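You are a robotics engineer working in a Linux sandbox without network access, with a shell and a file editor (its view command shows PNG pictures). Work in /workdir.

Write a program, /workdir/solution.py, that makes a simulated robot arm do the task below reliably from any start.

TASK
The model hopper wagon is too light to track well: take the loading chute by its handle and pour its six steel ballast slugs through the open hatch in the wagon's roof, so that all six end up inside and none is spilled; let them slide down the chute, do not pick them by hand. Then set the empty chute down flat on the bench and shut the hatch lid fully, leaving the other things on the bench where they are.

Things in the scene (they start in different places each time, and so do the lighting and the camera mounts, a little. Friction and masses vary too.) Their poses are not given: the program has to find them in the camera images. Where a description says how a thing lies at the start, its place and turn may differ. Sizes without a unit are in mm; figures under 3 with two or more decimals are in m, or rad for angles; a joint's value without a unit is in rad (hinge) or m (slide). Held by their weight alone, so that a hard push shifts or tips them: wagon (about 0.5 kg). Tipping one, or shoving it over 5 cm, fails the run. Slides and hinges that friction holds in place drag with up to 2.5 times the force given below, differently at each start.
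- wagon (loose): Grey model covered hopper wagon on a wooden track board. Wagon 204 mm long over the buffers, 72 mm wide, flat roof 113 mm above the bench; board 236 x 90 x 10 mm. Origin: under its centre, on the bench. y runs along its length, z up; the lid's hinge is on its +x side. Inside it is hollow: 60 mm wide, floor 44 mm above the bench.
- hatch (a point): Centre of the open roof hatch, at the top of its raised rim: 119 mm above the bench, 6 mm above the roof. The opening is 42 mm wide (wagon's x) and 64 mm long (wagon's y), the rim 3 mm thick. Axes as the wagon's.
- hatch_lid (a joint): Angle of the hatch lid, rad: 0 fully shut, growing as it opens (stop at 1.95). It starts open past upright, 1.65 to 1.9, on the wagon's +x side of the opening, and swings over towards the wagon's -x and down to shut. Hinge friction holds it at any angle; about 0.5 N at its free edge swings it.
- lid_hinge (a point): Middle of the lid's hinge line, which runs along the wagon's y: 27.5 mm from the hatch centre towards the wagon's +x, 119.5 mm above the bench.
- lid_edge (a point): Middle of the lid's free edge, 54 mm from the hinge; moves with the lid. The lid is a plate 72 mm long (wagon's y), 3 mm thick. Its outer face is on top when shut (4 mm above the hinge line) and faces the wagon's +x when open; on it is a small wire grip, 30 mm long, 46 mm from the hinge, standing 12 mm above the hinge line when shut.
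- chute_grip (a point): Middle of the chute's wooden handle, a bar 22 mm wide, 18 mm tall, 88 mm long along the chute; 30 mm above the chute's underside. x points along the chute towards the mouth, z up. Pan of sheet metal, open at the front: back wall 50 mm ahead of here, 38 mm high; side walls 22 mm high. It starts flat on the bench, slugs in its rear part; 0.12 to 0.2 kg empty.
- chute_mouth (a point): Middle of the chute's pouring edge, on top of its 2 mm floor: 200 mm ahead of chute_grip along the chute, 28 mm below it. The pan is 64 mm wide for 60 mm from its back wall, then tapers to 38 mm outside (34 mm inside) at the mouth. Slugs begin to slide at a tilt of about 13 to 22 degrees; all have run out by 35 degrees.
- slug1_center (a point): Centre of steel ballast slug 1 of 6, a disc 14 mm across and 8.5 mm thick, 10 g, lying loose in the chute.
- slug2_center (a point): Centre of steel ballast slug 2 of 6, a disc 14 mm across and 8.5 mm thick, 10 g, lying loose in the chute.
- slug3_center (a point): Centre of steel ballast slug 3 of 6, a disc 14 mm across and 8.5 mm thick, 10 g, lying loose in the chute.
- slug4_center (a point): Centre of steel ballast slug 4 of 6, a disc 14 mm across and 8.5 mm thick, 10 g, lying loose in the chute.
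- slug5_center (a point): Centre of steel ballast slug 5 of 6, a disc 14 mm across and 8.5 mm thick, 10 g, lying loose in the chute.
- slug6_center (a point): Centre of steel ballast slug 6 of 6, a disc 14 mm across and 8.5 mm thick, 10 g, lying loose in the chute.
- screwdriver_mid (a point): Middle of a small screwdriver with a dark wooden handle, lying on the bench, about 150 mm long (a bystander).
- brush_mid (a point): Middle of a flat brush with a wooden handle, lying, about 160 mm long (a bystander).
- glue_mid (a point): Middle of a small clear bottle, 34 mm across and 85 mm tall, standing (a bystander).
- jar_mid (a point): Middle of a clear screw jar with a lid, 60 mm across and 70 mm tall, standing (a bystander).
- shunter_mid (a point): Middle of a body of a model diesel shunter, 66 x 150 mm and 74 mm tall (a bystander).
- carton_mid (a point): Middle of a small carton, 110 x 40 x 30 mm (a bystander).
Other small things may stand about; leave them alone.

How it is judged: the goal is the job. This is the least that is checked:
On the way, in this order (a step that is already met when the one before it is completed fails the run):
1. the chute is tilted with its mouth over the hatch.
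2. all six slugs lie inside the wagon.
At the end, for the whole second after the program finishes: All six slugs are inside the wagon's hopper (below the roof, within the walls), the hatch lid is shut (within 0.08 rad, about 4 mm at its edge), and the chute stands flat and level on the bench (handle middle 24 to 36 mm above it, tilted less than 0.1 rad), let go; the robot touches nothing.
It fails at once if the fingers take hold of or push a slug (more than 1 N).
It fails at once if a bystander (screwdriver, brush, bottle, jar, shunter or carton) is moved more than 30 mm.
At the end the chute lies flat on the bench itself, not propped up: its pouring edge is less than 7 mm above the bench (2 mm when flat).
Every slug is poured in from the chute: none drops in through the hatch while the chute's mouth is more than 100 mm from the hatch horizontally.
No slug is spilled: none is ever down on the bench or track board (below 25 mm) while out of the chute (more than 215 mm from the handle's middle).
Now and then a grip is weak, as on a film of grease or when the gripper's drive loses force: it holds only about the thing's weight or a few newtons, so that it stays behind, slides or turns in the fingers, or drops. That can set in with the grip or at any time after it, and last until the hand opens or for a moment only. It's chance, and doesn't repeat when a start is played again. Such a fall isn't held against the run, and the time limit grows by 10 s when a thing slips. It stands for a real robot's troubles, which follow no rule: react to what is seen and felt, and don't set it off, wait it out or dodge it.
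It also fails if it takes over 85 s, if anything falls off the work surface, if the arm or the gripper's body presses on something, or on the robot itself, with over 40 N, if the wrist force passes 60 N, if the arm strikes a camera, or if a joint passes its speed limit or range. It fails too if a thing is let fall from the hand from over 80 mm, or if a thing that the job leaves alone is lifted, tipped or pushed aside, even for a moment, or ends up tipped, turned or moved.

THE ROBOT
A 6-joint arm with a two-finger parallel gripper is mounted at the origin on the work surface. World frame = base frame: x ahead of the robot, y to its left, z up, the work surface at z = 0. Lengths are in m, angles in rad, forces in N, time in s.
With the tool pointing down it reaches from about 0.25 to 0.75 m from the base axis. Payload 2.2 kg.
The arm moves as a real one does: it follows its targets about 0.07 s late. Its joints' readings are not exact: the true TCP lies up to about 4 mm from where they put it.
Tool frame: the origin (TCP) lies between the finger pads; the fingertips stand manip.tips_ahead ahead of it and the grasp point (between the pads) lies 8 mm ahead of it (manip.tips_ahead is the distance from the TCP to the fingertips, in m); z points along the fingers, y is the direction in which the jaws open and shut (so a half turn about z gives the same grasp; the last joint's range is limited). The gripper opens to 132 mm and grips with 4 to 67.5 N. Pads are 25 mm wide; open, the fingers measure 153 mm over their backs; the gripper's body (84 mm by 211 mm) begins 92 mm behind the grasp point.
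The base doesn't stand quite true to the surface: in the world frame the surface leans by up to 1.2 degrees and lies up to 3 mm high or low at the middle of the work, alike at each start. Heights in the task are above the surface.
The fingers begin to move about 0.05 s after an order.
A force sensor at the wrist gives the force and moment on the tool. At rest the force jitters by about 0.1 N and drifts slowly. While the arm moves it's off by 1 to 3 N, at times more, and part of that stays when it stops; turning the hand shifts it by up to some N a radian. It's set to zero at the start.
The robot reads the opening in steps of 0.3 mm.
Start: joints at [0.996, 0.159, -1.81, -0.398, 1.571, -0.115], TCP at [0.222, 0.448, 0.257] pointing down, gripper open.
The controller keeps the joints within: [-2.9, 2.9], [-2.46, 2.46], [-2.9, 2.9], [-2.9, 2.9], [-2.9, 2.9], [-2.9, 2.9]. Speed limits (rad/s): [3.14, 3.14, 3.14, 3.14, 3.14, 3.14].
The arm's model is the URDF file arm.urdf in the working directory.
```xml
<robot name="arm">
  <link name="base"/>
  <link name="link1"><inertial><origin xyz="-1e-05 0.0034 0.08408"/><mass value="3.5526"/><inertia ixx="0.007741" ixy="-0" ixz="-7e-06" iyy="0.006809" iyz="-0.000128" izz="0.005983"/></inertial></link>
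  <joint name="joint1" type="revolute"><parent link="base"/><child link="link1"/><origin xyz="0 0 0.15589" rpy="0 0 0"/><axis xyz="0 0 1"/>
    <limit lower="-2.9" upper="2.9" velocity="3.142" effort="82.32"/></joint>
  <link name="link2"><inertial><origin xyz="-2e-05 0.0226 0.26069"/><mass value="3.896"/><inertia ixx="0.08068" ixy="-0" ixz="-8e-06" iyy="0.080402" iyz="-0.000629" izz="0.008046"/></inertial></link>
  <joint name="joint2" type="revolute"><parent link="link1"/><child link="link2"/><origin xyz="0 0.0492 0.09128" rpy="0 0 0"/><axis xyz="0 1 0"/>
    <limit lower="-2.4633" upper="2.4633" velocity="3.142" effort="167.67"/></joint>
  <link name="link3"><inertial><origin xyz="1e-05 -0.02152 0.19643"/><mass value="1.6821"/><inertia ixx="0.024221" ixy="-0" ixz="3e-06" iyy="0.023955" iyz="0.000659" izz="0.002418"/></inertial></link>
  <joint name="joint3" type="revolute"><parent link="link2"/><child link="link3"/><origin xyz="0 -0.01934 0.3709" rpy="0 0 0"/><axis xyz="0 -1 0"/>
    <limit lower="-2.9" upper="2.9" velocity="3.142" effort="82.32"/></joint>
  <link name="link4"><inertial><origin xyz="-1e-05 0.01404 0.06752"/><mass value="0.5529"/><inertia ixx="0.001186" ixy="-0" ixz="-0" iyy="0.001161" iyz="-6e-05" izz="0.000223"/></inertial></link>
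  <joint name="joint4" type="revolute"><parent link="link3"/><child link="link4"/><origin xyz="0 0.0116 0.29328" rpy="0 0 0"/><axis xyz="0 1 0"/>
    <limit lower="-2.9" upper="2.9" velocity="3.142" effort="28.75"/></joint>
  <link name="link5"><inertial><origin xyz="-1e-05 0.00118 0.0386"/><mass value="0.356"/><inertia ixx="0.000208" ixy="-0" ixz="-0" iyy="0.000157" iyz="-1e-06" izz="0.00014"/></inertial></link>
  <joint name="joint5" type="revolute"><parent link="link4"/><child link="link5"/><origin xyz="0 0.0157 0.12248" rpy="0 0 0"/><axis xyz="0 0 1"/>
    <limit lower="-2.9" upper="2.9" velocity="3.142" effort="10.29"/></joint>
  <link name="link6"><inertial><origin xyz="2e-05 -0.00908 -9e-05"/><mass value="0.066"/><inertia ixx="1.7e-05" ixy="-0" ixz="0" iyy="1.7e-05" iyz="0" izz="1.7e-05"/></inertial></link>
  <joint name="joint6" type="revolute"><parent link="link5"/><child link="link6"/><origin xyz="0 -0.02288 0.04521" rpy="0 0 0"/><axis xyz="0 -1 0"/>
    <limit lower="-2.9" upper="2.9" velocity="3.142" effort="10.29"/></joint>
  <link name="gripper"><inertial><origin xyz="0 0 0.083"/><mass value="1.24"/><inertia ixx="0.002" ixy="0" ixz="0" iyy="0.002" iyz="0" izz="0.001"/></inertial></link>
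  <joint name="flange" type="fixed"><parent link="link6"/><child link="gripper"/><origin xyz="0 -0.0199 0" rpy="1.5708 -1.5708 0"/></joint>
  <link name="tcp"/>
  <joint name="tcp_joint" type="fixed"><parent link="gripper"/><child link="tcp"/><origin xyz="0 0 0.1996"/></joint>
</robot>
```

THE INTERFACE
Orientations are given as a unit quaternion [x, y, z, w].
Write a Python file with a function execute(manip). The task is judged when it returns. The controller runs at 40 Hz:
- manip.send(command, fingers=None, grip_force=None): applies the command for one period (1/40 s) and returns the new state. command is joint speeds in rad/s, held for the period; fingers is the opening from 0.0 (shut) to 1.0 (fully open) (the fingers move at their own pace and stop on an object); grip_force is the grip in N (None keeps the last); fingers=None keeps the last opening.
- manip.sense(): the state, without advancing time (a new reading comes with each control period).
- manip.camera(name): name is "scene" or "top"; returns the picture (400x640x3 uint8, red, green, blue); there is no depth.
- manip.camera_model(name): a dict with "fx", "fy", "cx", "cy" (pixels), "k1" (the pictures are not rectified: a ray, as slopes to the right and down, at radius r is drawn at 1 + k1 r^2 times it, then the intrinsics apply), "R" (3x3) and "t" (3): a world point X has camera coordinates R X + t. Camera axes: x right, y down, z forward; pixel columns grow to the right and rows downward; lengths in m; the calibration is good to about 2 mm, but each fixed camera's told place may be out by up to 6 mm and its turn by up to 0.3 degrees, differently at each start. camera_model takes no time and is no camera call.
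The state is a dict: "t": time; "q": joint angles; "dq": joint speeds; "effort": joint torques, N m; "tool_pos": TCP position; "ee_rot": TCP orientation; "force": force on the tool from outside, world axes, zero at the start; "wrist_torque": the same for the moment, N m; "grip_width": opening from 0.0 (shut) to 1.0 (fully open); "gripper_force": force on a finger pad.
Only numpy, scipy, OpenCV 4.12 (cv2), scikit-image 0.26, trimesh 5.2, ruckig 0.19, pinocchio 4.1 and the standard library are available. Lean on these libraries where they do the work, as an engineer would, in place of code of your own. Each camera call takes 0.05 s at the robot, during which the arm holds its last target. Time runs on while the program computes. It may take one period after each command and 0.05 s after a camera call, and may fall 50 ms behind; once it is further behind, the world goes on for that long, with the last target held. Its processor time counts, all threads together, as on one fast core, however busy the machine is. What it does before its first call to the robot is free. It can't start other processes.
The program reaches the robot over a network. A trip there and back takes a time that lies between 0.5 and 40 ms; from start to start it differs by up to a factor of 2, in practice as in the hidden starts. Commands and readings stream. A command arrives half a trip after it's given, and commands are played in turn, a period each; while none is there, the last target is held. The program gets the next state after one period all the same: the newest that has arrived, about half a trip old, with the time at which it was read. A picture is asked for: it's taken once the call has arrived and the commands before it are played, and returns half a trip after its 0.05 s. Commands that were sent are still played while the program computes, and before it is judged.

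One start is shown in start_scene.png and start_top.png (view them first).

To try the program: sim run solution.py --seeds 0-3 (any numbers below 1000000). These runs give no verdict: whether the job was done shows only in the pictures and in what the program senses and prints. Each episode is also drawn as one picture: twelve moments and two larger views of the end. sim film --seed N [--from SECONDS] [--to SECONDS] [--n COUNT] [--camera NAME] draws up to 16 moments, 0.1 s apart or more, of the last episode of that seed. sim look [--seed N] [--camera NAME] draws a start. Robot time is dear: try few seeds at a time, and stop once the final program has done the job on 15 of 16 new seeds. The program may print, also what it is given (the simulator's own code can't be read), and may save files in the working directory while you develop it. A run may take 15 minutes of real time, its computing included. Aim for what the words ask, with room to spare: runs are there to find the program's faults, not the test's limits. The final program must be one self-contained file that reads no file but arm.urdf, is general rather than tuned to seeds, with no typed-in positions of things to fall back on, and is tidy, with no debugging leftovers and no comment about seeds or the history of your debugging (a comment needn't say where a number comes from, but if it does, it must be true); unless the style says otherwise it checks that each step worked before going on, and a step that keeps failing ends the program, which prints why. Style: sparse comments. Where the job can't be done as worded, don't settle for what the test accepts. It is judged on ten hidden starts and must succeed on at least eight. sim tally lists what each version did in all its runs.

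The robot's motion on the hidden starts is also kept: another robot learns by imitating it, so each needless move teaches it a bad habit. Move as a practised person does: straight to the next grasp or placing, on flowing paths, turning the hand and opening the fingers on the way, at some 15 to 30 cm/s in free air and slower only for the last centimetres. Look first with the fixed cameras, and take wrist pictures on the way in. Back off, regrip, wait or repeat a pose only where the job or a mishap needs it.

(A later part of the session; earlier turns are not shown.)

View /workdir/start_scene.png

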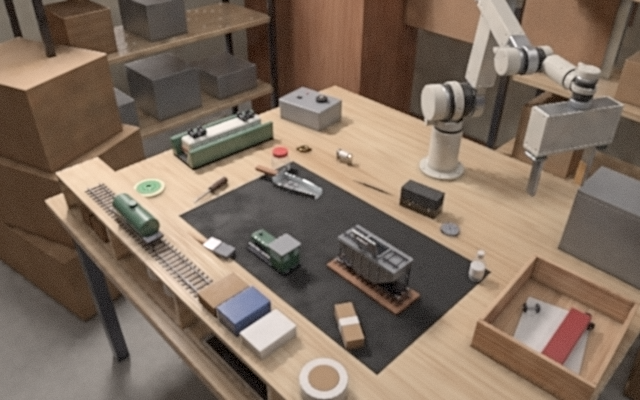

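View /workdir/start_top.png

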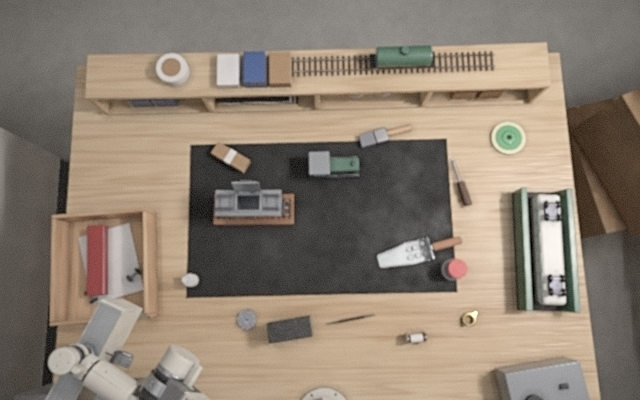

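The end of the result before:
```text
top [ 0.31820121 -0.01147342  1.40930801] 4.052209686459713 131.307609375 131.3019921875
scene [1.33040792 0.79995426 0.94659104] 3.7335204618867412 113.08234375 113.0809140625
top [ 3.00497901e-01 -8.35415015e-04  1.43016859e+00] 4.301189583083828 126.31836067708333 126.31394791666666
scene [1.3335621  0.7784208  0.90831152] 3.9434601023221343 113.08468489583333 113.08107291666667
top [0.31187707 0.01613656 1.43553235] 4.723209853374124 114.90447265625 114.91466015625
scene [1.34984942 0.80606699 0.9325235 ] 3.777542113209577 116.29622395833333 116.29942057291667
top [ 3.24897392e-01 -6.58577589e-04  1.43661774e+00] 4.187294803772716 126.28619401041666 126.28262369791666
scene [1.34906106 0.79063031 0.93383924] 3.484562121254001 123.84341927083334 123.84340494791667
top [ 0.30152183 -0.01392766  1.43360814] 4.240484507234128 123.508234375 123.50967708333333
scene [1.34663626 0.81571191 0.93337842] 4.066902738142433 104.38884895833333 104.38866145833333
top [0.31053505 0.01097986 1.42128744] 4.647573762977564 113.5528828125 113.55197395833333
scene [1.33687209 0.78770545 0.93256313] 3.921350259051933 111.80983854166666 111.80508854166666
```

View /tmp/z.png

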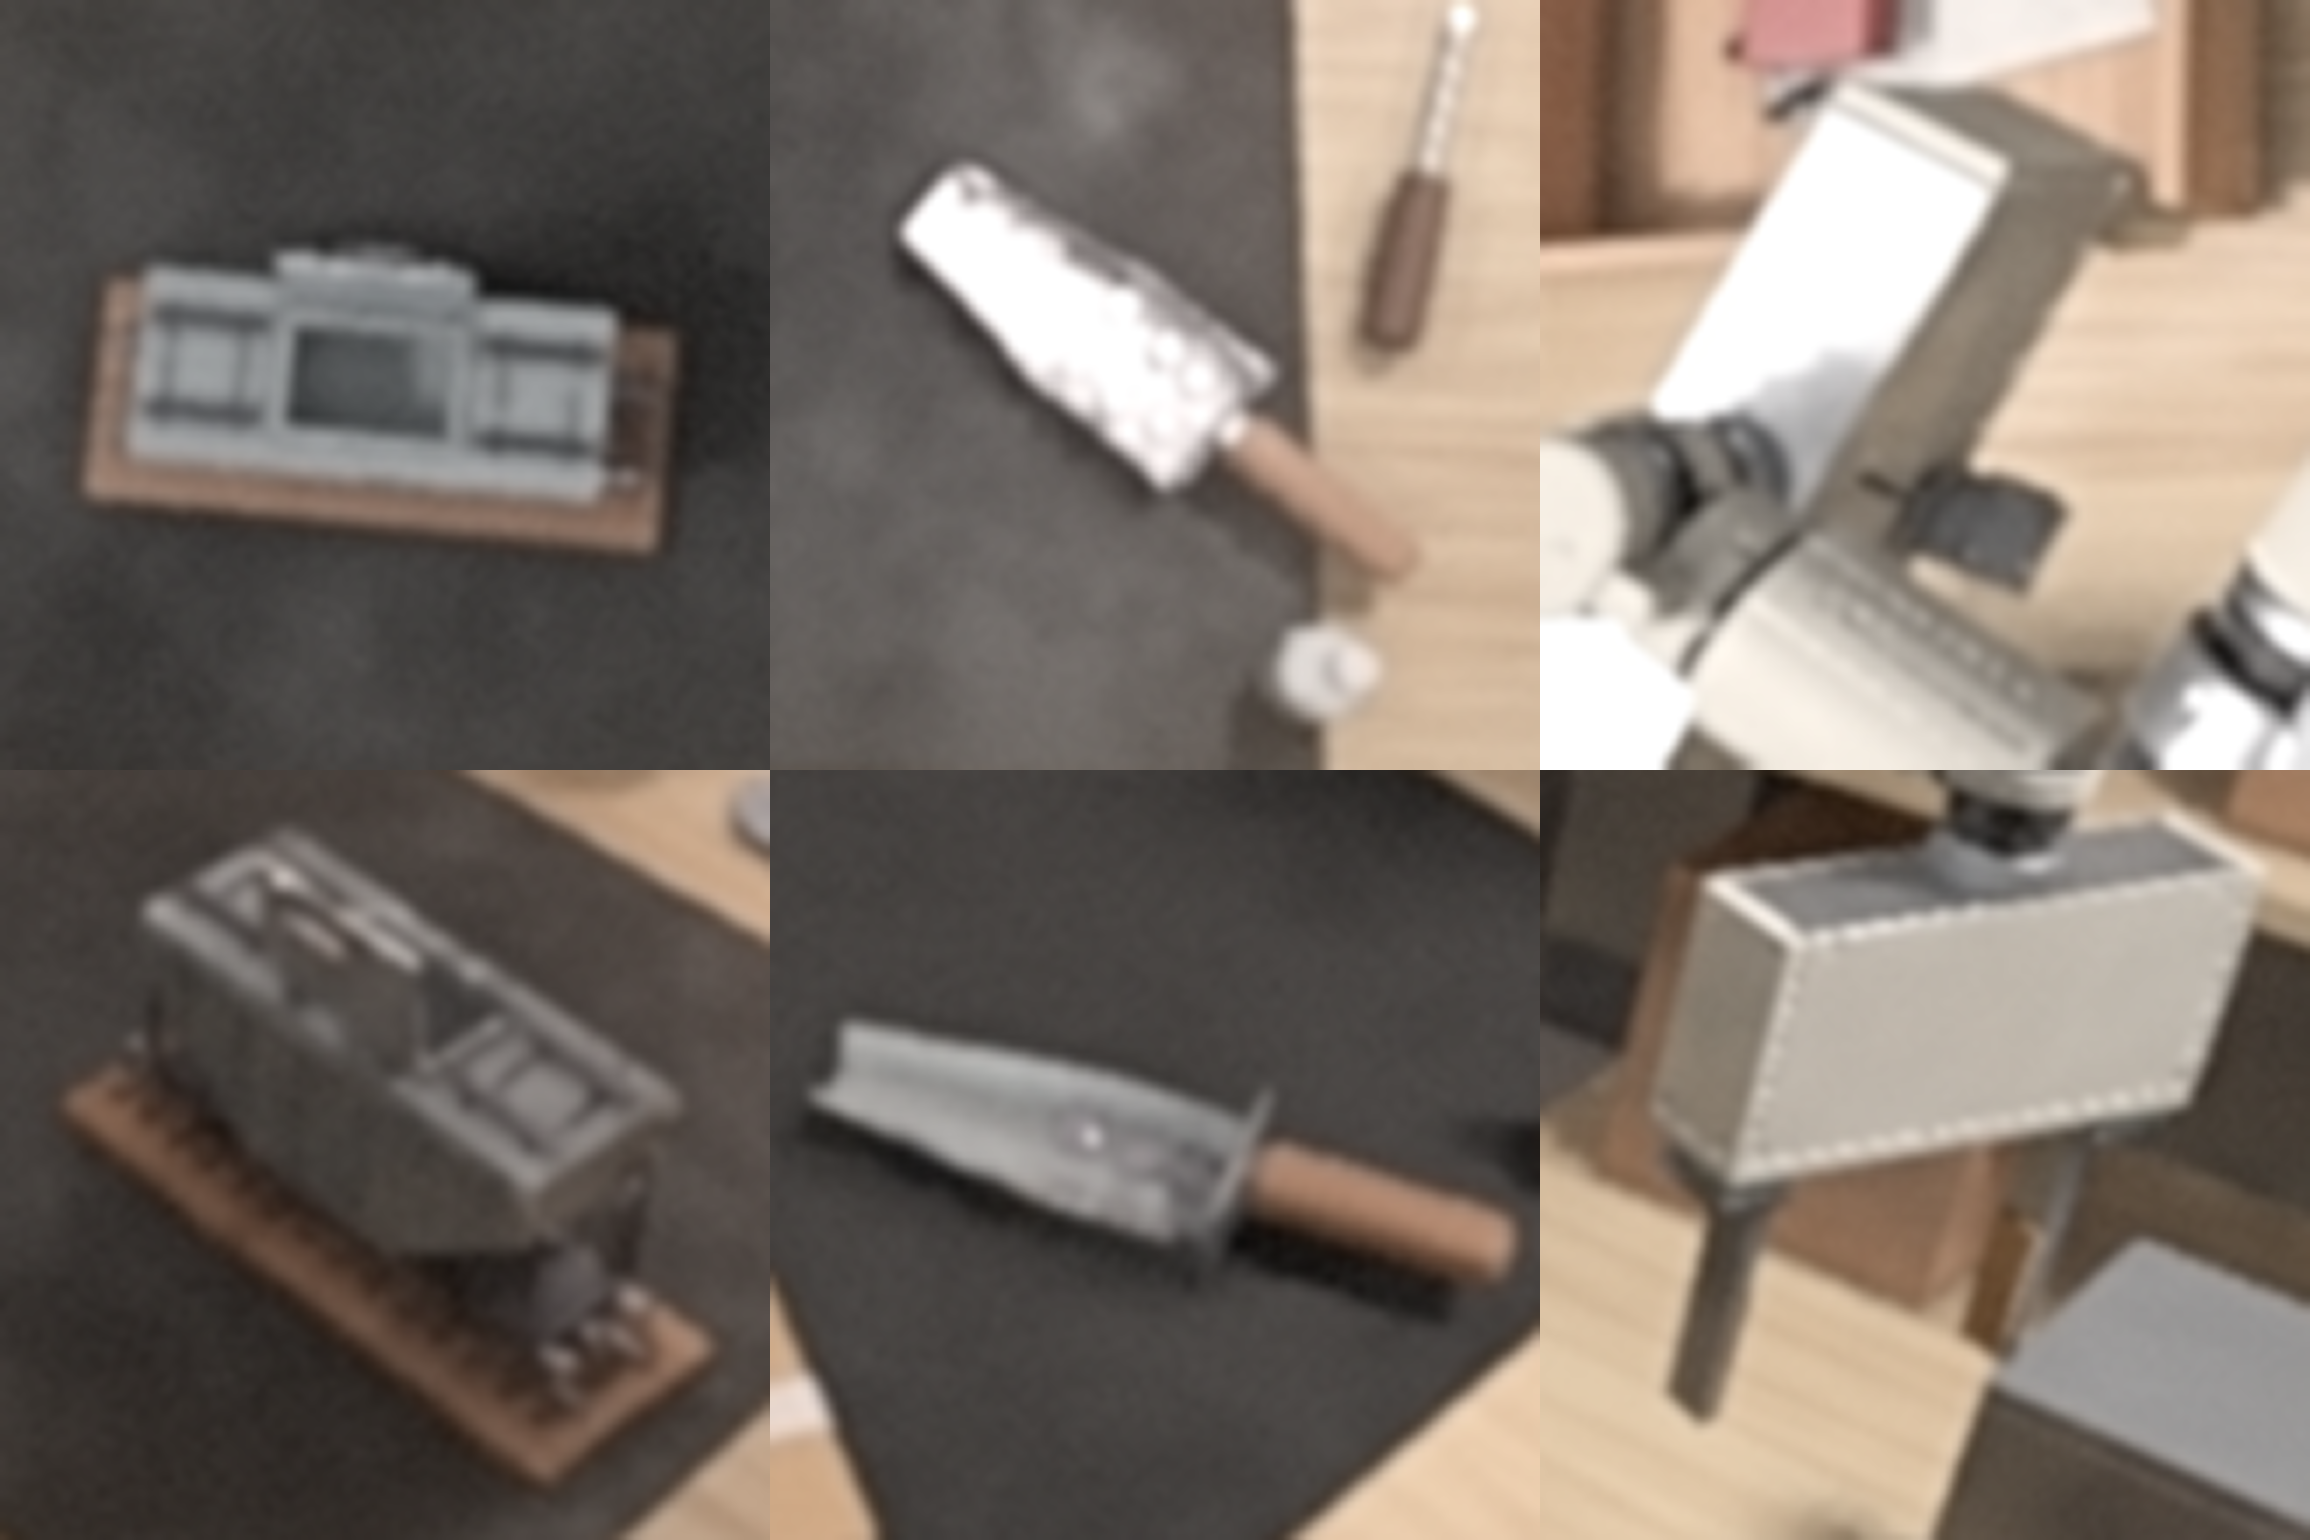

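```bash
cd /workdir; cat > dev/p1.py <<'E'
"""Pour the ballast slugs from the chute into the hopper wagon, set the chute down, shut the lid."""
import cv2
import numpy as np
import pinocchio as pin
from scipy.interpolate import CubicSpline, PchipInterpolator
from scipy.ndimage import uniform_filter1d

cv2.setNumThreads(1)
DT = 1 / 40
DEG = np.pi / 180

# The bench in the base frame: z = a + b x + c y.
BENCH = np.array([0.0, 0.0, 0.0])

HATCH_Z = 0.119
HINGE = np.array([0.0275, 0.0, 0.1195])
MOUTH = np.array([0.200, 0.0, -0.028])
HANDLE_Z = 0.030


class Failure(Exception):
    pass


# ---------------------------------------------------------------- geometry

def frame(p=(0, 0, 0), turn=(0, 0, 0)):
    T = np.eye(4)
    T[:3, :3] = pin.exp3(np.array(turn, float))
    T[:3, 3] = p
    return T


def yawed(angle):
    return frame(turn=(0, 0, angle))


def pitched(angle):
    return frame(turn=(0, angle, 0))


def apply(T, points):
    return np.asarray(points) @ T[:3, :3].T + T[:3, 3]


def inv(T):
    return np.linalg.inv(T)


def heading(T):
    return np.arctan2(-T[0, 1], T[1, 1])


def wrap(angle):
    return (angle + np.pi) % (2 * np.pi) - np.pi


# World pose of the bench frame, whose plane z = 0 is the bench.
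TABLE = frame((0, 0, BENCH[0]), (BENCH[2], -BENCH[1], 0))


def on_bench(x, y, z, yaw):
    return TABLE @ frame((x, y, z), (0, 0, yaw))


def box(centre, size, T=np.eye(4)):
    return T @ frame(np.array(centre) / 1000), np.array(size) / 2000


def placed(T, boxes):
    return [(T @ B, half) for B, half in boxes]


def hidden(points, eye, boxes):
    out = np.zeros(len(points), bool)
    for B, half in boxes:
        Bi = inv(B)
        p = apply(Bi, points)
        d = apply(Bi, eye) - p
        d /= np.linalg.norm(d, axis=1, keepdims=True)
        a, b = (-half - p) / (d + 1e-12), (half - p) / (d + 1e-12)
        out |= np.maximum(np.minimum(a, b).max(1), 0.004) < np.maximum(a, b).min(1)
    return out


def clearance(points, boxes):
    return min(np.linalg.norm(np.maximum(abs(apply(inv(B), points)) - half, 0), axis=1).min()
               for B, half in boxes)


def edges(*lines, piece=14):
    """Polylines in mm, cut into short segments in m."""
    out = []
    for line in lines:
        for a, b in zip(np.array(line[:-1], float), np.array(line[1:], float)):
            length = np.linalg.norm(b - a)
            cuts = np.linspace(1.5 / length, 1 - 1.5 / length, max(1, round(length / piece)) + 1)
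            out += [(a + u * (b - a), a + v * (b - a)) for u, v in zip(cuts, cuts[1:])]
    return np.array(out) / 1000


def rectangle(x, y, z):
    return [(x, y, z), (-x, y, z), (-x, -y, z), (x, -y, z), (x, y, z)]


def lid_frame(angle):
    return frame(HINGE, (0, angle, 0))


def lid_box(angle):
    return box((-27, 0, 2.5), (54, 72, 3), lid_frame(angle))


ROOF = 88
WAGON_EDGES = edges(rectangle(36, ROOF, 113), rectangle(21, 32, 119), rectangle(45, 118, 10))
WAGON_BOXES = [box((0, 0, 100), (71, 2 * ROOF - 1, 24)), box((0, 0, 50), (68, 130, 80)),
               box((0, 0, 25), (64, 204, 26))]
LID_EDGES = edges([(-6, 36, 2.5), (-54, 36, 2.5), (-54, -36, 2.5), (-6, -36, 2.5)])
PAN_EDGES = edges([(50, 32, -8), (110, 32, -8), (200, 19, -8), (200, 18, -29), (200, -18, -29),
                   (200, -19, -8), (110, -32, -8), (50, -32, -8)])
PAN_BOXES = [box((80, 0, -29), (60, 64, 2)), box((155, 0, -29), (90, 40, 2)), box((50, 0, -11), (2, 64, 38))] + [
    b for s in (1, -1) for b in (box((80, 31 * s, -19), (60, 2, 21)),
                                 box((0, 0, 0), (91, 2, 21), frame((0.155, 0.0245 * s, -0.019), (0, 0, -0.143 * s))))]


def chute_edges(eye):
    """The pan's rim and the handle's outline, for an eye given in the chute's frame."""
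    lines = []
    for s in (1, -1):
        z = -7.5 if eye[1] * s > 0.011 else 7.5
        lines.append([(-42, 10.5 * s, z), (42, 10.5 * s, z)])
    z = -8 if eye[0] < -0.044 else 8
    lines.append([(-44, -10, z), (-44, 10, z)])
    return np.concatenate([PAN_EDGES, edges(*lines)])


# ---------------------------------------------------------------- the arm's model

class Arm:
    def __init__(self):
        self.model = pin.buildModelFromUrdf("arm.urdf")
        self.data = self.model.createData()
        self.tcp = self.model.getFrameId("tcp")

    def fk(self, q):
        pin.forwardKinematics(self.model, self.data, q)
        return pin.updateFramePlacement(self.model, self.data, self.tcp).homogeneous

    def ik(self, T, q):
        for _ in range(30):
            now = self.fk(q)
            error = np.r_[T[:3, 3] - now[:3, 3], pin.log3(T[:3, :3] @ now[:3, :3].T)]
            if abs(error).max() < 2e-5:
                return q
            J = pin.computeFrameJacobian(self.model, self.data, q, self.tcp, pin.LOCAL_WORLD_ALIGNED)
            step = np.linalg.solve(J.T @ J + 1e-6 * np.eye(6), J.T @ error)
            q = q + step * min(1, 0.4 / abs(step).max())
        return None

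    def boxes(self, q):
        """Generous hulls of the links and the hand, for telling what they hide."""
        T = self.fk(q)
        links = [self.data.oMi[i].homogeneous for i in range(1, 7)]
        return [box((0, 20, 185), (110, 130, 480), links[1]), box((0, -10, 145), (95, 110, 380), links[2]),
                box((0, 10, 85), (80, 90, 240), links[3]), box((0, 0, -215), (75, 75, 100), T),
                box((0, 0, -130), (92, 219, 100), T), box((-65, 0, -125), (55, 55, 75), T),
                box((0, 0, -33), (32, 60, 108), T)]


# ---------------------------------------------------------------- seeing

class Camera:
    def __init__(self, model):
        self.m = model
        self.T = np.eye(4)
        self.T[:3, :3], self.T[:3, 3] = model["R"], model["t"]
        self.eye = inv(self.T)[:3, 3]

    def project(self, points, error=np.zeros(6)):
        m = self.m
        c = apply(frame(error[:3], error[3:]) @ self.T, points)
        ray = c[..., :2] / c[..., 2:]
        ray = ray * (1 + m["k1"] * (ray ** 2).sum(-1, keepdims=True))
        return ray * (m["fx"], m["fy"]) + (m["cx"], m["cy"])


def sample(image, pixels):
    flat = pixels.reshape(len(pixels), -1, 2).astype(np.float32)
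    out = cv2.remap(image, flat, None, cv2.INTER_LINEAR, borderMode=cv2.BORDER_REPLICATE)
    return out.reshape(pixels.shape[:-1] + image.shape[2:])


OFFSETS = np.arange(-8, 8.01, 0.25)


def edge_profiles(image, ends):
    """Colour gradient across each projected segment, at OFFSETS pixels from it."""
    along = ends[:, 1] - ends[:, 0]
    normal = along[:, ::-1] * (1, -1) / np.linalg.norm(along, axis=1, keepdims=True)
    at = ends[:, None, 0] + np.linspace(0.1, 0.9, 4)[:, None] * along[:, None]
    steps = np.arange(-8.5, 8.51, 0.25)
    colour = sample(image, at[:, :, None] + steps[:, None] * normal[:, None, None]).mean(1)
    gradient = uniform_filter1d(colour[:, 4:] - colour[:, :-4], 3, axis=1)
    return normal, np.linalg.norm(gradient, axis=2)


def best_shift(normal, strength, reach):
    grid = np.arange(-reach, reach + 0.01, 0.5)
    shifts = np.stack(np.meshgrid(grid, grid), -1).reshape(-1, 2)
    index = np.clip(np.rint((shifts @ normal.T - OFFSETS[0]) * 4), 0, len(OFFSETS) - 1).astype(int)
    score = (strength / (strength + 25))[np.arange(len(normal)), index].mean(1)
    best = np.argmax(score - 0.04 * (shifts ** 2).sum(1) / max(reach, 1) ** 2)
    return shifts[best], score[best]


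def nearest_peaks(strength, expected):
    peak = np.zeros_like(strength, bool)
    peak[:, 1:-1] = (strength[:, 1:-1] >= strength[:, :-2]) & (strength[:, 1:-1] > strength[:, 2:])
    merit = peak * strength / (strength + 25) * np.exp(-0.5 * ((OFFSETS - expected[:, None]) / 1.3) ** 2)
    rows, k = np.arange(len(merit)), np.clip(merit.argmax(1), 1, len(OFFSETS) - 2)
    a, b, c = strength[rows, k - 1], strength[rows, k], strength[rows, k + 1]
    found = OFFSETS[k] + 0.125 * np.clip((a - c) / np.minimum(a - 2 * b + c, -1e-6), -1, 1)
    return found, (merit[rows, k] > 0.02) * b ** 2 / (b ** 2 + 18 ** 2)


CELL = 0.004
GRID = np.stack(np.meshgrid(np.arange(0.12, 0.88, CELL), np.arange(-0.6, 0.6, CELL), indexing="ij"), -1)


def colour_maps(image, camera, z):
    """How wooden and how grey-and-light the plane z above the bench looks."""
    points = apply(TABLE, np.dstack([GRID, np.full(GRID.shape[:2], z)]))
    rgb = sample(cv2.GaussianBlur(image, (0, 0), 0.6), camera.project(points))
    light = rgb.mean(2)
    dark = light < np.percentile(light, 20)
    mat = np.median(light[dark])
    rgb = rgb * mat / np.median(rgb[dark], 0)
    red, warm = (rgb[..., 0] - rgb[..., 1]) / (light + 10), (rgb[..., 0] - rgb[..., 2]) / (light + 10)
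    lit = np.clip((light / mat - 1.2) / 0.6, 0, 1)
    wood = np.clip((red - 0.1) / 0.15, 0, 1) * lit
    grey = np.clip((0.2 - abs(warm)) / 0.1, 0, 1) * np.clip((0.15 - abs(red)) / 0.08, 0, 1) * lit
    return wood.astype(np.float32), grey.astype(np.float32)


def contrast(feature, yaw, inside, outside, size):
    """Mean of a feature within a turned shape less its mean in a second one, at every cell."""
    u, v = np.meshgrid(*[np.arange(-size, size + 1) * CELL * 1000] * 2, indexing="ij")
    x, y = u * np.cos(yaw) + v * np.sin(yaw), abs(v * np.cos(yaw) - u * np.sin(yaw))
    a, b = inside(x, y), outside(x, y)
    return np.maximum(cv2.filter2D(feature, -1, (a / a.sum() - b / b.sum()).astype(np.float32)), 0)


def best_match(score, yaws):
    scores = np.array([score(yaw) for yaw in yaws])
    k, i, j = np.unravel_index(scores.argmax(), scores.shape)
    return GRID[i, j], yaws[k], scores.max()


def search_wagon(image, camera):
    grey = colour_maps(image, camera, 0.115)[1]
    wood = cv2.blur(colour_maps(image, camera, 0.01)[0], (45, 45))

    def score(yaw):
        def roof(x, y):
            return (abs(x) < 35) & (y < 87) & ((abs(x) > 22) | (y > 33))
        outline = contrast(grey, yaw, roof, lambda x, y: (x > -48) & (x < 35) & (y < 100) & ((x < -38) | (y > 90)), 28)
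        hatch = contrast(grey, yaw, roof, lambda x, y: (abs(x) < 19) & (y < 30), 28)
        lid = contrast(grey, yaw, lambda x, y: (abs(x - 42) < 5) & (y < 34),
                       lambda x, y: (abs(x + 42) < 5) & (y < 34), 28)
        return outline * (hatch + 0.3) * (1 + 0.2 * lid) * np.minimum(wood / 0.05, 1)

    return best_match(score, np.arange(-90, 90, 5) * DEG)


def search_chute(image, camera, wagon):
    wood, grey = colour_maps(image, camera, 0.026)
    free = np.linalg.norm(GRID - wagon[:2], axis=2) > 0.07

    def half_width(x):
        return np.interp(x, (30, 120), (32, 19))

    def score(yaw):
        handle = contrast(wood, yaw, lambda x, y: (abs(x + 80) < 42) & (y < 9),
                          lambda x, y: (abs(x + 84) < 50) & (y < 24) & ((y > 14) | (x < -127)), 35)
        pan = contrast(grey, yaw, lambda x, y: (abs(x - 48) < 70) & (y < half_width(x) - 2),
                       lambda x, y: (abs(x - 52) < 82) & (y < half_width(x) + 14) & ((y > half_width(x) + 3) | (x > 123)), 35)
        return handle * pan * free

    centre, yaw, quality = best_match(score, np.arange(-180, 180, 6) * DEG)
    return centre - 0.08 * np.array([np.cos(yaw), np.sin(yaw)]), yaw, quality


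class Scene:
    """Kalman estimate of the things' poses along with the errors of the cameras and the joints."""
    ERROR = {"top": slice(0, 6), "scene": slice(6, 12)}
    JOINTS, WAGON, CHUTE, SLIP = slice(12, 18), slice(18, 22), slice(22, 26), slice(26, 32)

    def __init__(self, arm, models):
        self.arm = arm
        self.cameras = {name: Camera(model) for name, model in models.items()}
        self.x = np.zeros(32)
        self.P = np.diag(np.r_[([0.003] * 3 + [0.0025] * 3) * 2, [0.002] * 6, [0.0] * 14] ** 2)
        self.lid = 1.78
        self.q_grasp = None

    def reset(self, block, value, spread):
        self.x[block] = value
        self.P[block, :] = self.P[:, block] = 0
        self.P[block, block] = np.diag(np.square(spread))

    def wagon(self, x=None):
        return on_bench(*(self.x if x is None else x)[self.WAGON])

    def lying_chute(self, x=None):
        return on_bench(*(self.x if x is None else x)[self.CHUTE])

    def hand(self, q, x=None):
        return self.arm.fk(q + (self.x if x is None else x)[self.JOINTS])

    def hold(self, x=None):
        """The chute's pose in the hand: as it lay, centred and squared by the jaws, plus any slip."""
        x = self.x if x is None else x
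        T = inv(self.hand(self.q_grasp, x)) @ self.lying_chute(x)
        T = frame((T[0, 3], 0, T[2, 3])) @ pitched(np.arctan2(-T[0, 2], -T[2, 2])) @ frame(turn=(np.pi, 0, 0))
        return T @ frame(x[self.SLIP][:3], x[self.SLIP][3:])

    def wagon_boxes(self):
        return placed(self.wagon(), WAGON_BOXES + [lid_box(self.lid)])

    def pixels(self, name, points, x=None):
        return self.cameras[name].project(points, (self.x if x is None else x)[self.ERROR[name]])

    def visible(self, name, T, model, blockers):
        eye = self.cameras[name].eye
        segments = model(apply(inv(T), eye))
        ends = apply(T, segments)
        pixels = self.pixels(name, ends)
        keep = ~hidden(ends.reshape(-1, 3), eye, blockers).reshape(-1, 2).any(1)
        keep &= np.linalg.norm(pixels[:, 1] - pixels[:, 0], axis=1) > 2
        return segments[keep & (abs(pixels - (320, 200)) < (312, 192)).all((1, 2))]

    def match(self, images, T, model, blockers, reach):
        """Mean edge strength along a model posed at T, over the pictures."""
        total = count = 0
        for name, image in images.items():
            segments = self.visible(name, T, model, blockers)
            if len(segments) > 3:
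                profiles = edge_profiles(image, self.pixels(name, apply(T, segments)))
                total += best_shift(*profiles, reach)[1] * len(segments)
                count += len(segments)
        return total / (count + 4)

    def fit(self, images, pose, model, blockers, reach, commit=True):
        """Update on the edges of a model at pose(x); returns the share of them that was found."""
        rows = []
        T, nudges = pose(self.x), self.x + 1e-5 * np.eye(len(self.x))
        nudged = [pose(x) for x in nudges]
        for name, image in images.items():
            segments = self.visible(name, T, model, blockers)
            if len(segments) < 4:
                continue
            normal, strength = edge_profiles(image, self.pixels(name, apply(T, segments)))
            middles = segments.mean(1)
            base = self.pixels(name, apply(T, middles))
            H = np.array([((self.pixels(name, apply(Tn, middles), x) - base) * normal).sum(1)
                          for x, Tn in zip(nudges, nudged)]).T / 1e-5
            rows.append((H, strength, normal @ best_shift(normal, strength, reach)[0]))
        if not rows:
            return 0.0
        H, strength, expected = (np.concatenate(part) for part in zip(*rows))
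        for scale in (2.0, 1.2, 0.8, 0.6, 0.6):
            found, weight = nearest_peaks(strength, expected)
            weight = weight / (1 + ((found - expected) / scale) ** 2) / 0.7 ** 2
            P = np.linalg.solve(np.eye(len(self.x)) + self.P @ (H.T * weight) @ H, self.P)
            step = P @ H.T @ (weight * found)
            expected = H @ step
        self.x = self.x + step
        if commit:
            self.P = (P + P.T) / 2
        return np.mean((abs(found - expected) < 1) & (weight > 0.3))

    def find_wagon(self, images, q):
        xy, yaw, quality = search_wagon(images["top"], self.cameras["top"])
        self.reset(self.WAGON, (*xy, 0, yaw), (0.02, 0.02, 0.001, 0.1))
        for last in (False, True):
            blockers = self.wagon_boxes() + self.arm.boxes(q)
            share = self.fit(images if last else {"top": images["top"]}, self.wagon,
                             lambda eye: WAGON_EDGES, blockers, 6 if last else 3, last)
        self.lid = self.lid_angle(images, q, np.arange(1.6, 1.96, 0.03))
        return quality, share

    def lid_angle(self, images, q, angles):
        blockers = placed(self.wagon(), WAGON_BOXES) + self.arm.boxes(q)
        return max(angles, key=lambda a: self.match(images, self.wagon() @ lid_frame(a), lambda eye: LID_EDGES, blockers, 0))

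    def find_chute(self, images, q):
        xy, yaw, quality = search_chute(images["top"], self.cameras["top"], self.x[self.WAGON])
        self.reset(self.CHUTE, (*xy, HANDLE_Z, yaw), (0.02, 0.02, 0.001, 0.1))
        for last in (False, True):
            blockers = placed(self.lying_chute(), PAN_BOXES) + self.wagon_boxes() + self.arm.boxes(q)
            share = self.fit(images if last else {"top": images["top"]}, self.lying_chute, chute_edges, blockers, 3, last)
        return quality, share
E
cat > dev/tv.py <<'E'
import sys,pickle,time,numpy as np,cv2
sys.path.insert(0,'dev'); import p1 as S
q=np.array([0.996,0.159,-1.81,-0.398,1.571,-0.115])
def tile(sc,name,im,T,segs,c,r=50,f=4):
    cx,cy=sc.pixels(name,S.apply(T,np.array(c,float)))
    x0,y0=int(cx-r),int(cy-r)
    t=cv2.getRectSubPix(np.ascontiguousarray(im[:,:,::-1].astype(np.uint8)),(2*r,2*r),(x0+r-.5,y0+r-.5))
    t=cv2.resize(t,None,fx=f,fy=f,interpolation=cv2.INTER_CUBIC)
    for e in sc.pixels(name,S.apply(T,segs)):
        p=((e-(x0,y0)+.5)*f-.5)*16
        cv2.line(t,tuple(p[0].astype(int)),tuple((p[0]*.3+p[1]*.7).astype(int)),(0,255,0),1,cv2.LINE_AA,4)
    return t
if __name__=='__main__':
  arm=S.Arm(); tiles=[]
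  for s in range(int(sys.argv[1]),int(sys.argv[2])):
    d=pickle.load(open(f'data/s{s}.pkl','rb'))
    ims={n:d[n][0][0].astype(np.float32) for n in d}
    sc=S.Scene(arm,{n:d[n][1] for n in d})
    t=time.time(); a=sc.find_wagon(ims,q); b=sc.find_chute(ims,q); t=time.time()-t
    np.set_printoptions(precision=3,suppress=True,linewidth=200)
    print(s,np.r_[a,b],sc.x[sc.WAGON],sc.x[sc.CHUTE],'%.2f %.2fs'%(sc.lid,t),(sc.x[:12]*1000).round(0))
    for n in ims:
        segs=np.concatenate([sc.visible(n,sc.wagon(),lambda e:S.WAGON_EDGES,sc.wagon_boxes()),S.apply(S.lid_frame(sc.lid),S.LID_EDGES)])
        tiles.append(tile(sc,n,ims[n],sc.wagon(),segs,(0,0,.07)))
        T=sc.lying_chute()
        tiles.append(tile(sc,n,ims[n],T,sc.visible(n,T,S.chute_edges,S.placed(T,S.PAN_BOXES)+sc.wagon_boxes()),(.08,0,0)))
  for k in range(0,len(tiles),16): cv2.imwrite(f'/tmp/v{k//16}.png',np.vstack([np.hstack(tiles[i:i+4]) for i in range(k,min(k+16,len(tiles)),4)]))
E
OMP_NUM_THREADS=1 python dev/tv.py 0 24
```

View /tmp/v0.png

```text
0 [0.835 0.849 0.502 0.917] [ 0.531  0.054 -0.    -0.289] [ 0.664 -0.2    0.031  2.89 ] 1.75 4.87s [ 2. -2. -3.  1.  0.  0.  2. -3. -4.  4.  1.  1.]
1 [0.655 0.746 0.538 0.833] [ 0.58  -0.1    0.     0.267] [ 0.638  0.26   0.03  -1.995] 1.93 3.94s [-0.  2. -4. -2.  0. -0. -3. -0. -3.  0. -3.  0.]
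2 [0.895 0.834 0.533 0.811] [ 0.65   0.217  0.001 -0.244] [ 0.458 -0.072  0.03  -0.337] 1.78 3.93s [ 2. -1. -4.  2.  2. -1.  2. -1. -2. -1.  2.  1.]
3 [0.258 0.261 0.377 0.833] [ 0.326 -0.537 -0.     0.027] [ 0.64  -0.002  0.03   2.451] 1.66 3.99s [-1. -1. -1.  2. -0.  0.  0. -0.  1. -1.  0. -0.]
4 [0.667 0.897 0.462 0.718] [ 0.577  0.074  0.    -0.255] [ 0.628 -0.085  0.031 -1.857] 1.93 4.01s [ 1.  0. -4. -0.  0.  1.  0. -0. -3.  1. -1.  1.]
5 [0.724 0.822 0.438 0.958] [ 0.603 -0.261 -0.    -0.127] [ 0.564  0.333  0.031 -1.167] 1.87 4.01s [-0. -0. -4. -1.  0.  2. -1. -2. -1.  1. -2. -2.]
6 [0.62  0.793 0.325 0.743] [ 0.565  0.243 -0.    -0.07 ] [ 0.674 -0.143  0.031  1.719] 1.75 3.89s [ 1.  1. -4. -1.  0. -1. -1.  1. -2.  0. -1.  3.]
7 [0.329 0.368 0.312 0.671] [ 0.387 -0.56   0.001 -1.562] [0.486 0.231 0.029 1.501] 1.60 3.90s [-1.  0.  1. -0. -1. -2. -2. -4. -2.  7. -1.  3.]
8 [0.842 0.822 0.409 0.732] [0.588 0.242 0.    0.169] [ 0.422 -0.065  0.03  -1.224] 1.81 3.82s [ 2.  1. -4. -2. -0. -1. -0. -0. -3.  0.  1.  1.]
9 [0.92  0.845 0.357 0.882] [ 0.545 -0.222  0.     0.164] [ 0.577  0.256  0.03  -2.557] 1.69 3.93s [ 2. -1. -3.  1.  2.  1.  1. -2. -3.  1.  1. -1.]
10 [0.885 0.869 0.437 0.96 ] [ 0.625  0.146  0.    -0.212] [ 0.462 -0.313  0.03   1.339] 1.84 3.94s [ 2.  1. -2.  0.  1. -0.  1.  1. -2. -1.  1.  1.]
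11 [0.712 0.868 0.543 0.827] [ 0.455  0.075  0.    -0.278] [ 0.581 -0.317  0.03   1.459] 1.69 3.81s [ 0.  0. -4. -3. -1. -1. -1.  0. -1.  0. -1.  2.]
12 [0.603 0.89  0.693 0.778] [ 0.612 -0.114 -0.    -0.193] [0.539 0.117 0.031 2.203] 1.78 3.82s [ 0.  1. -5.  1.  1.  0. -1.  1. -1.  0. -2. -0.]
13 [0.354 0.884 0.216 0.932] [ 0.574 -0.132  0.    -0.145] [ 0.64   0.232  0.031 -1.735] 1.78 3.78s [-1. -1. -4.  3.  0.  1. -0. -3. -1.  2. -1. -1.]
14 [0.253 0.226 0.43  0.773] [0.477 0.591 0.001 0.051] [0.67  0.018 0.029 1.959] 1.63 3.80s [-1. -1. -3.  1. -2.  2. -1.  1.  3. -1. -1. -2.]
15 [0.245 0.348 0.209 0.566] [ 0.428  0.54   0.    -1.585] [ 0.44  -0.39   0.03   0.914] 1.66 3.80s [-3. -2. -5.  2. -4. -3. -2.  1.  5. -1.  1.  2.]
16 [0.887 0.856 0.627 0.957] [ 0.621 -0.269 -0.    -0.091] [ 0.661  0.145  0.031 -2.011] 1.72 3.81s [ 2.  0. -5.  0.  4.  2.  1.  3. -1. -4. -0. -2.]
17 [0.265 0.839 0.225 0.712] [ 0.511  0.066 -0.001 -0.078] [ 0.413 -0.175  0.031  0.282] 1.69 3.83s [ 1.  3. -2. -3. -0.  1. -2.  1. -4.  1. -4.  2.]
18 [0.79  0.872 0.452 0.89 ] [ 0.609 -0.164  0.    -0.253] [0.529 0.191 0.03  1.625] 1.93 3.83s [ 0. -1. -6.  1.  0. -0.  0.  2.  1. -1.  0.  1.]
19 [0.307 0.172 0.425 0.865] [ 0.469  0.597  0.001 -0.175] [0.508 0.157 0.03  1.196] 1.93 3.83s [-1. -1. -0.  1. -0.  1.  0. -4. -1.  2.  0. -2.]
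20 [0.597 0.833 0.572 0.685] [ 0.492 -0.243  0.001  0.014] [ 0.401  0.237  0.03  -0.188] 1.72 3.78s [ 1. -1. -5.  1.  2. -0.  0.  0. -1.  0. -0.  1.]
21 [0.255 0.308 0.387 0.875] [ 0.441  0.548 -0.001 -1.509] [ 0.419 -0.105  0.031 -1.31 ] 1.60 3.79s [-2.  1. -2. -1. -3. -3. -3. -1.  0.  4. -2.  3.]
22 [0.252 0.338 0.39  0.75 ] [ 0.432  0.54  -0.    -1.52 ] [0.605 0.116 0.03  2.38 ] 1.60 3.85s [-1.  1.  1. -1. -3.  0. -1. -1.  1.  1. -1.  0.]
23 [0.245 0.229 0.336 0.753] [ 0.479  0.585 -0.     0.204] [ 0.377 -0.283  0.03   0.897] 1.60 3.84s [-1. -2. -5.  2. -2. -4. -0.  2.  4. -1.  3.  3.]
```

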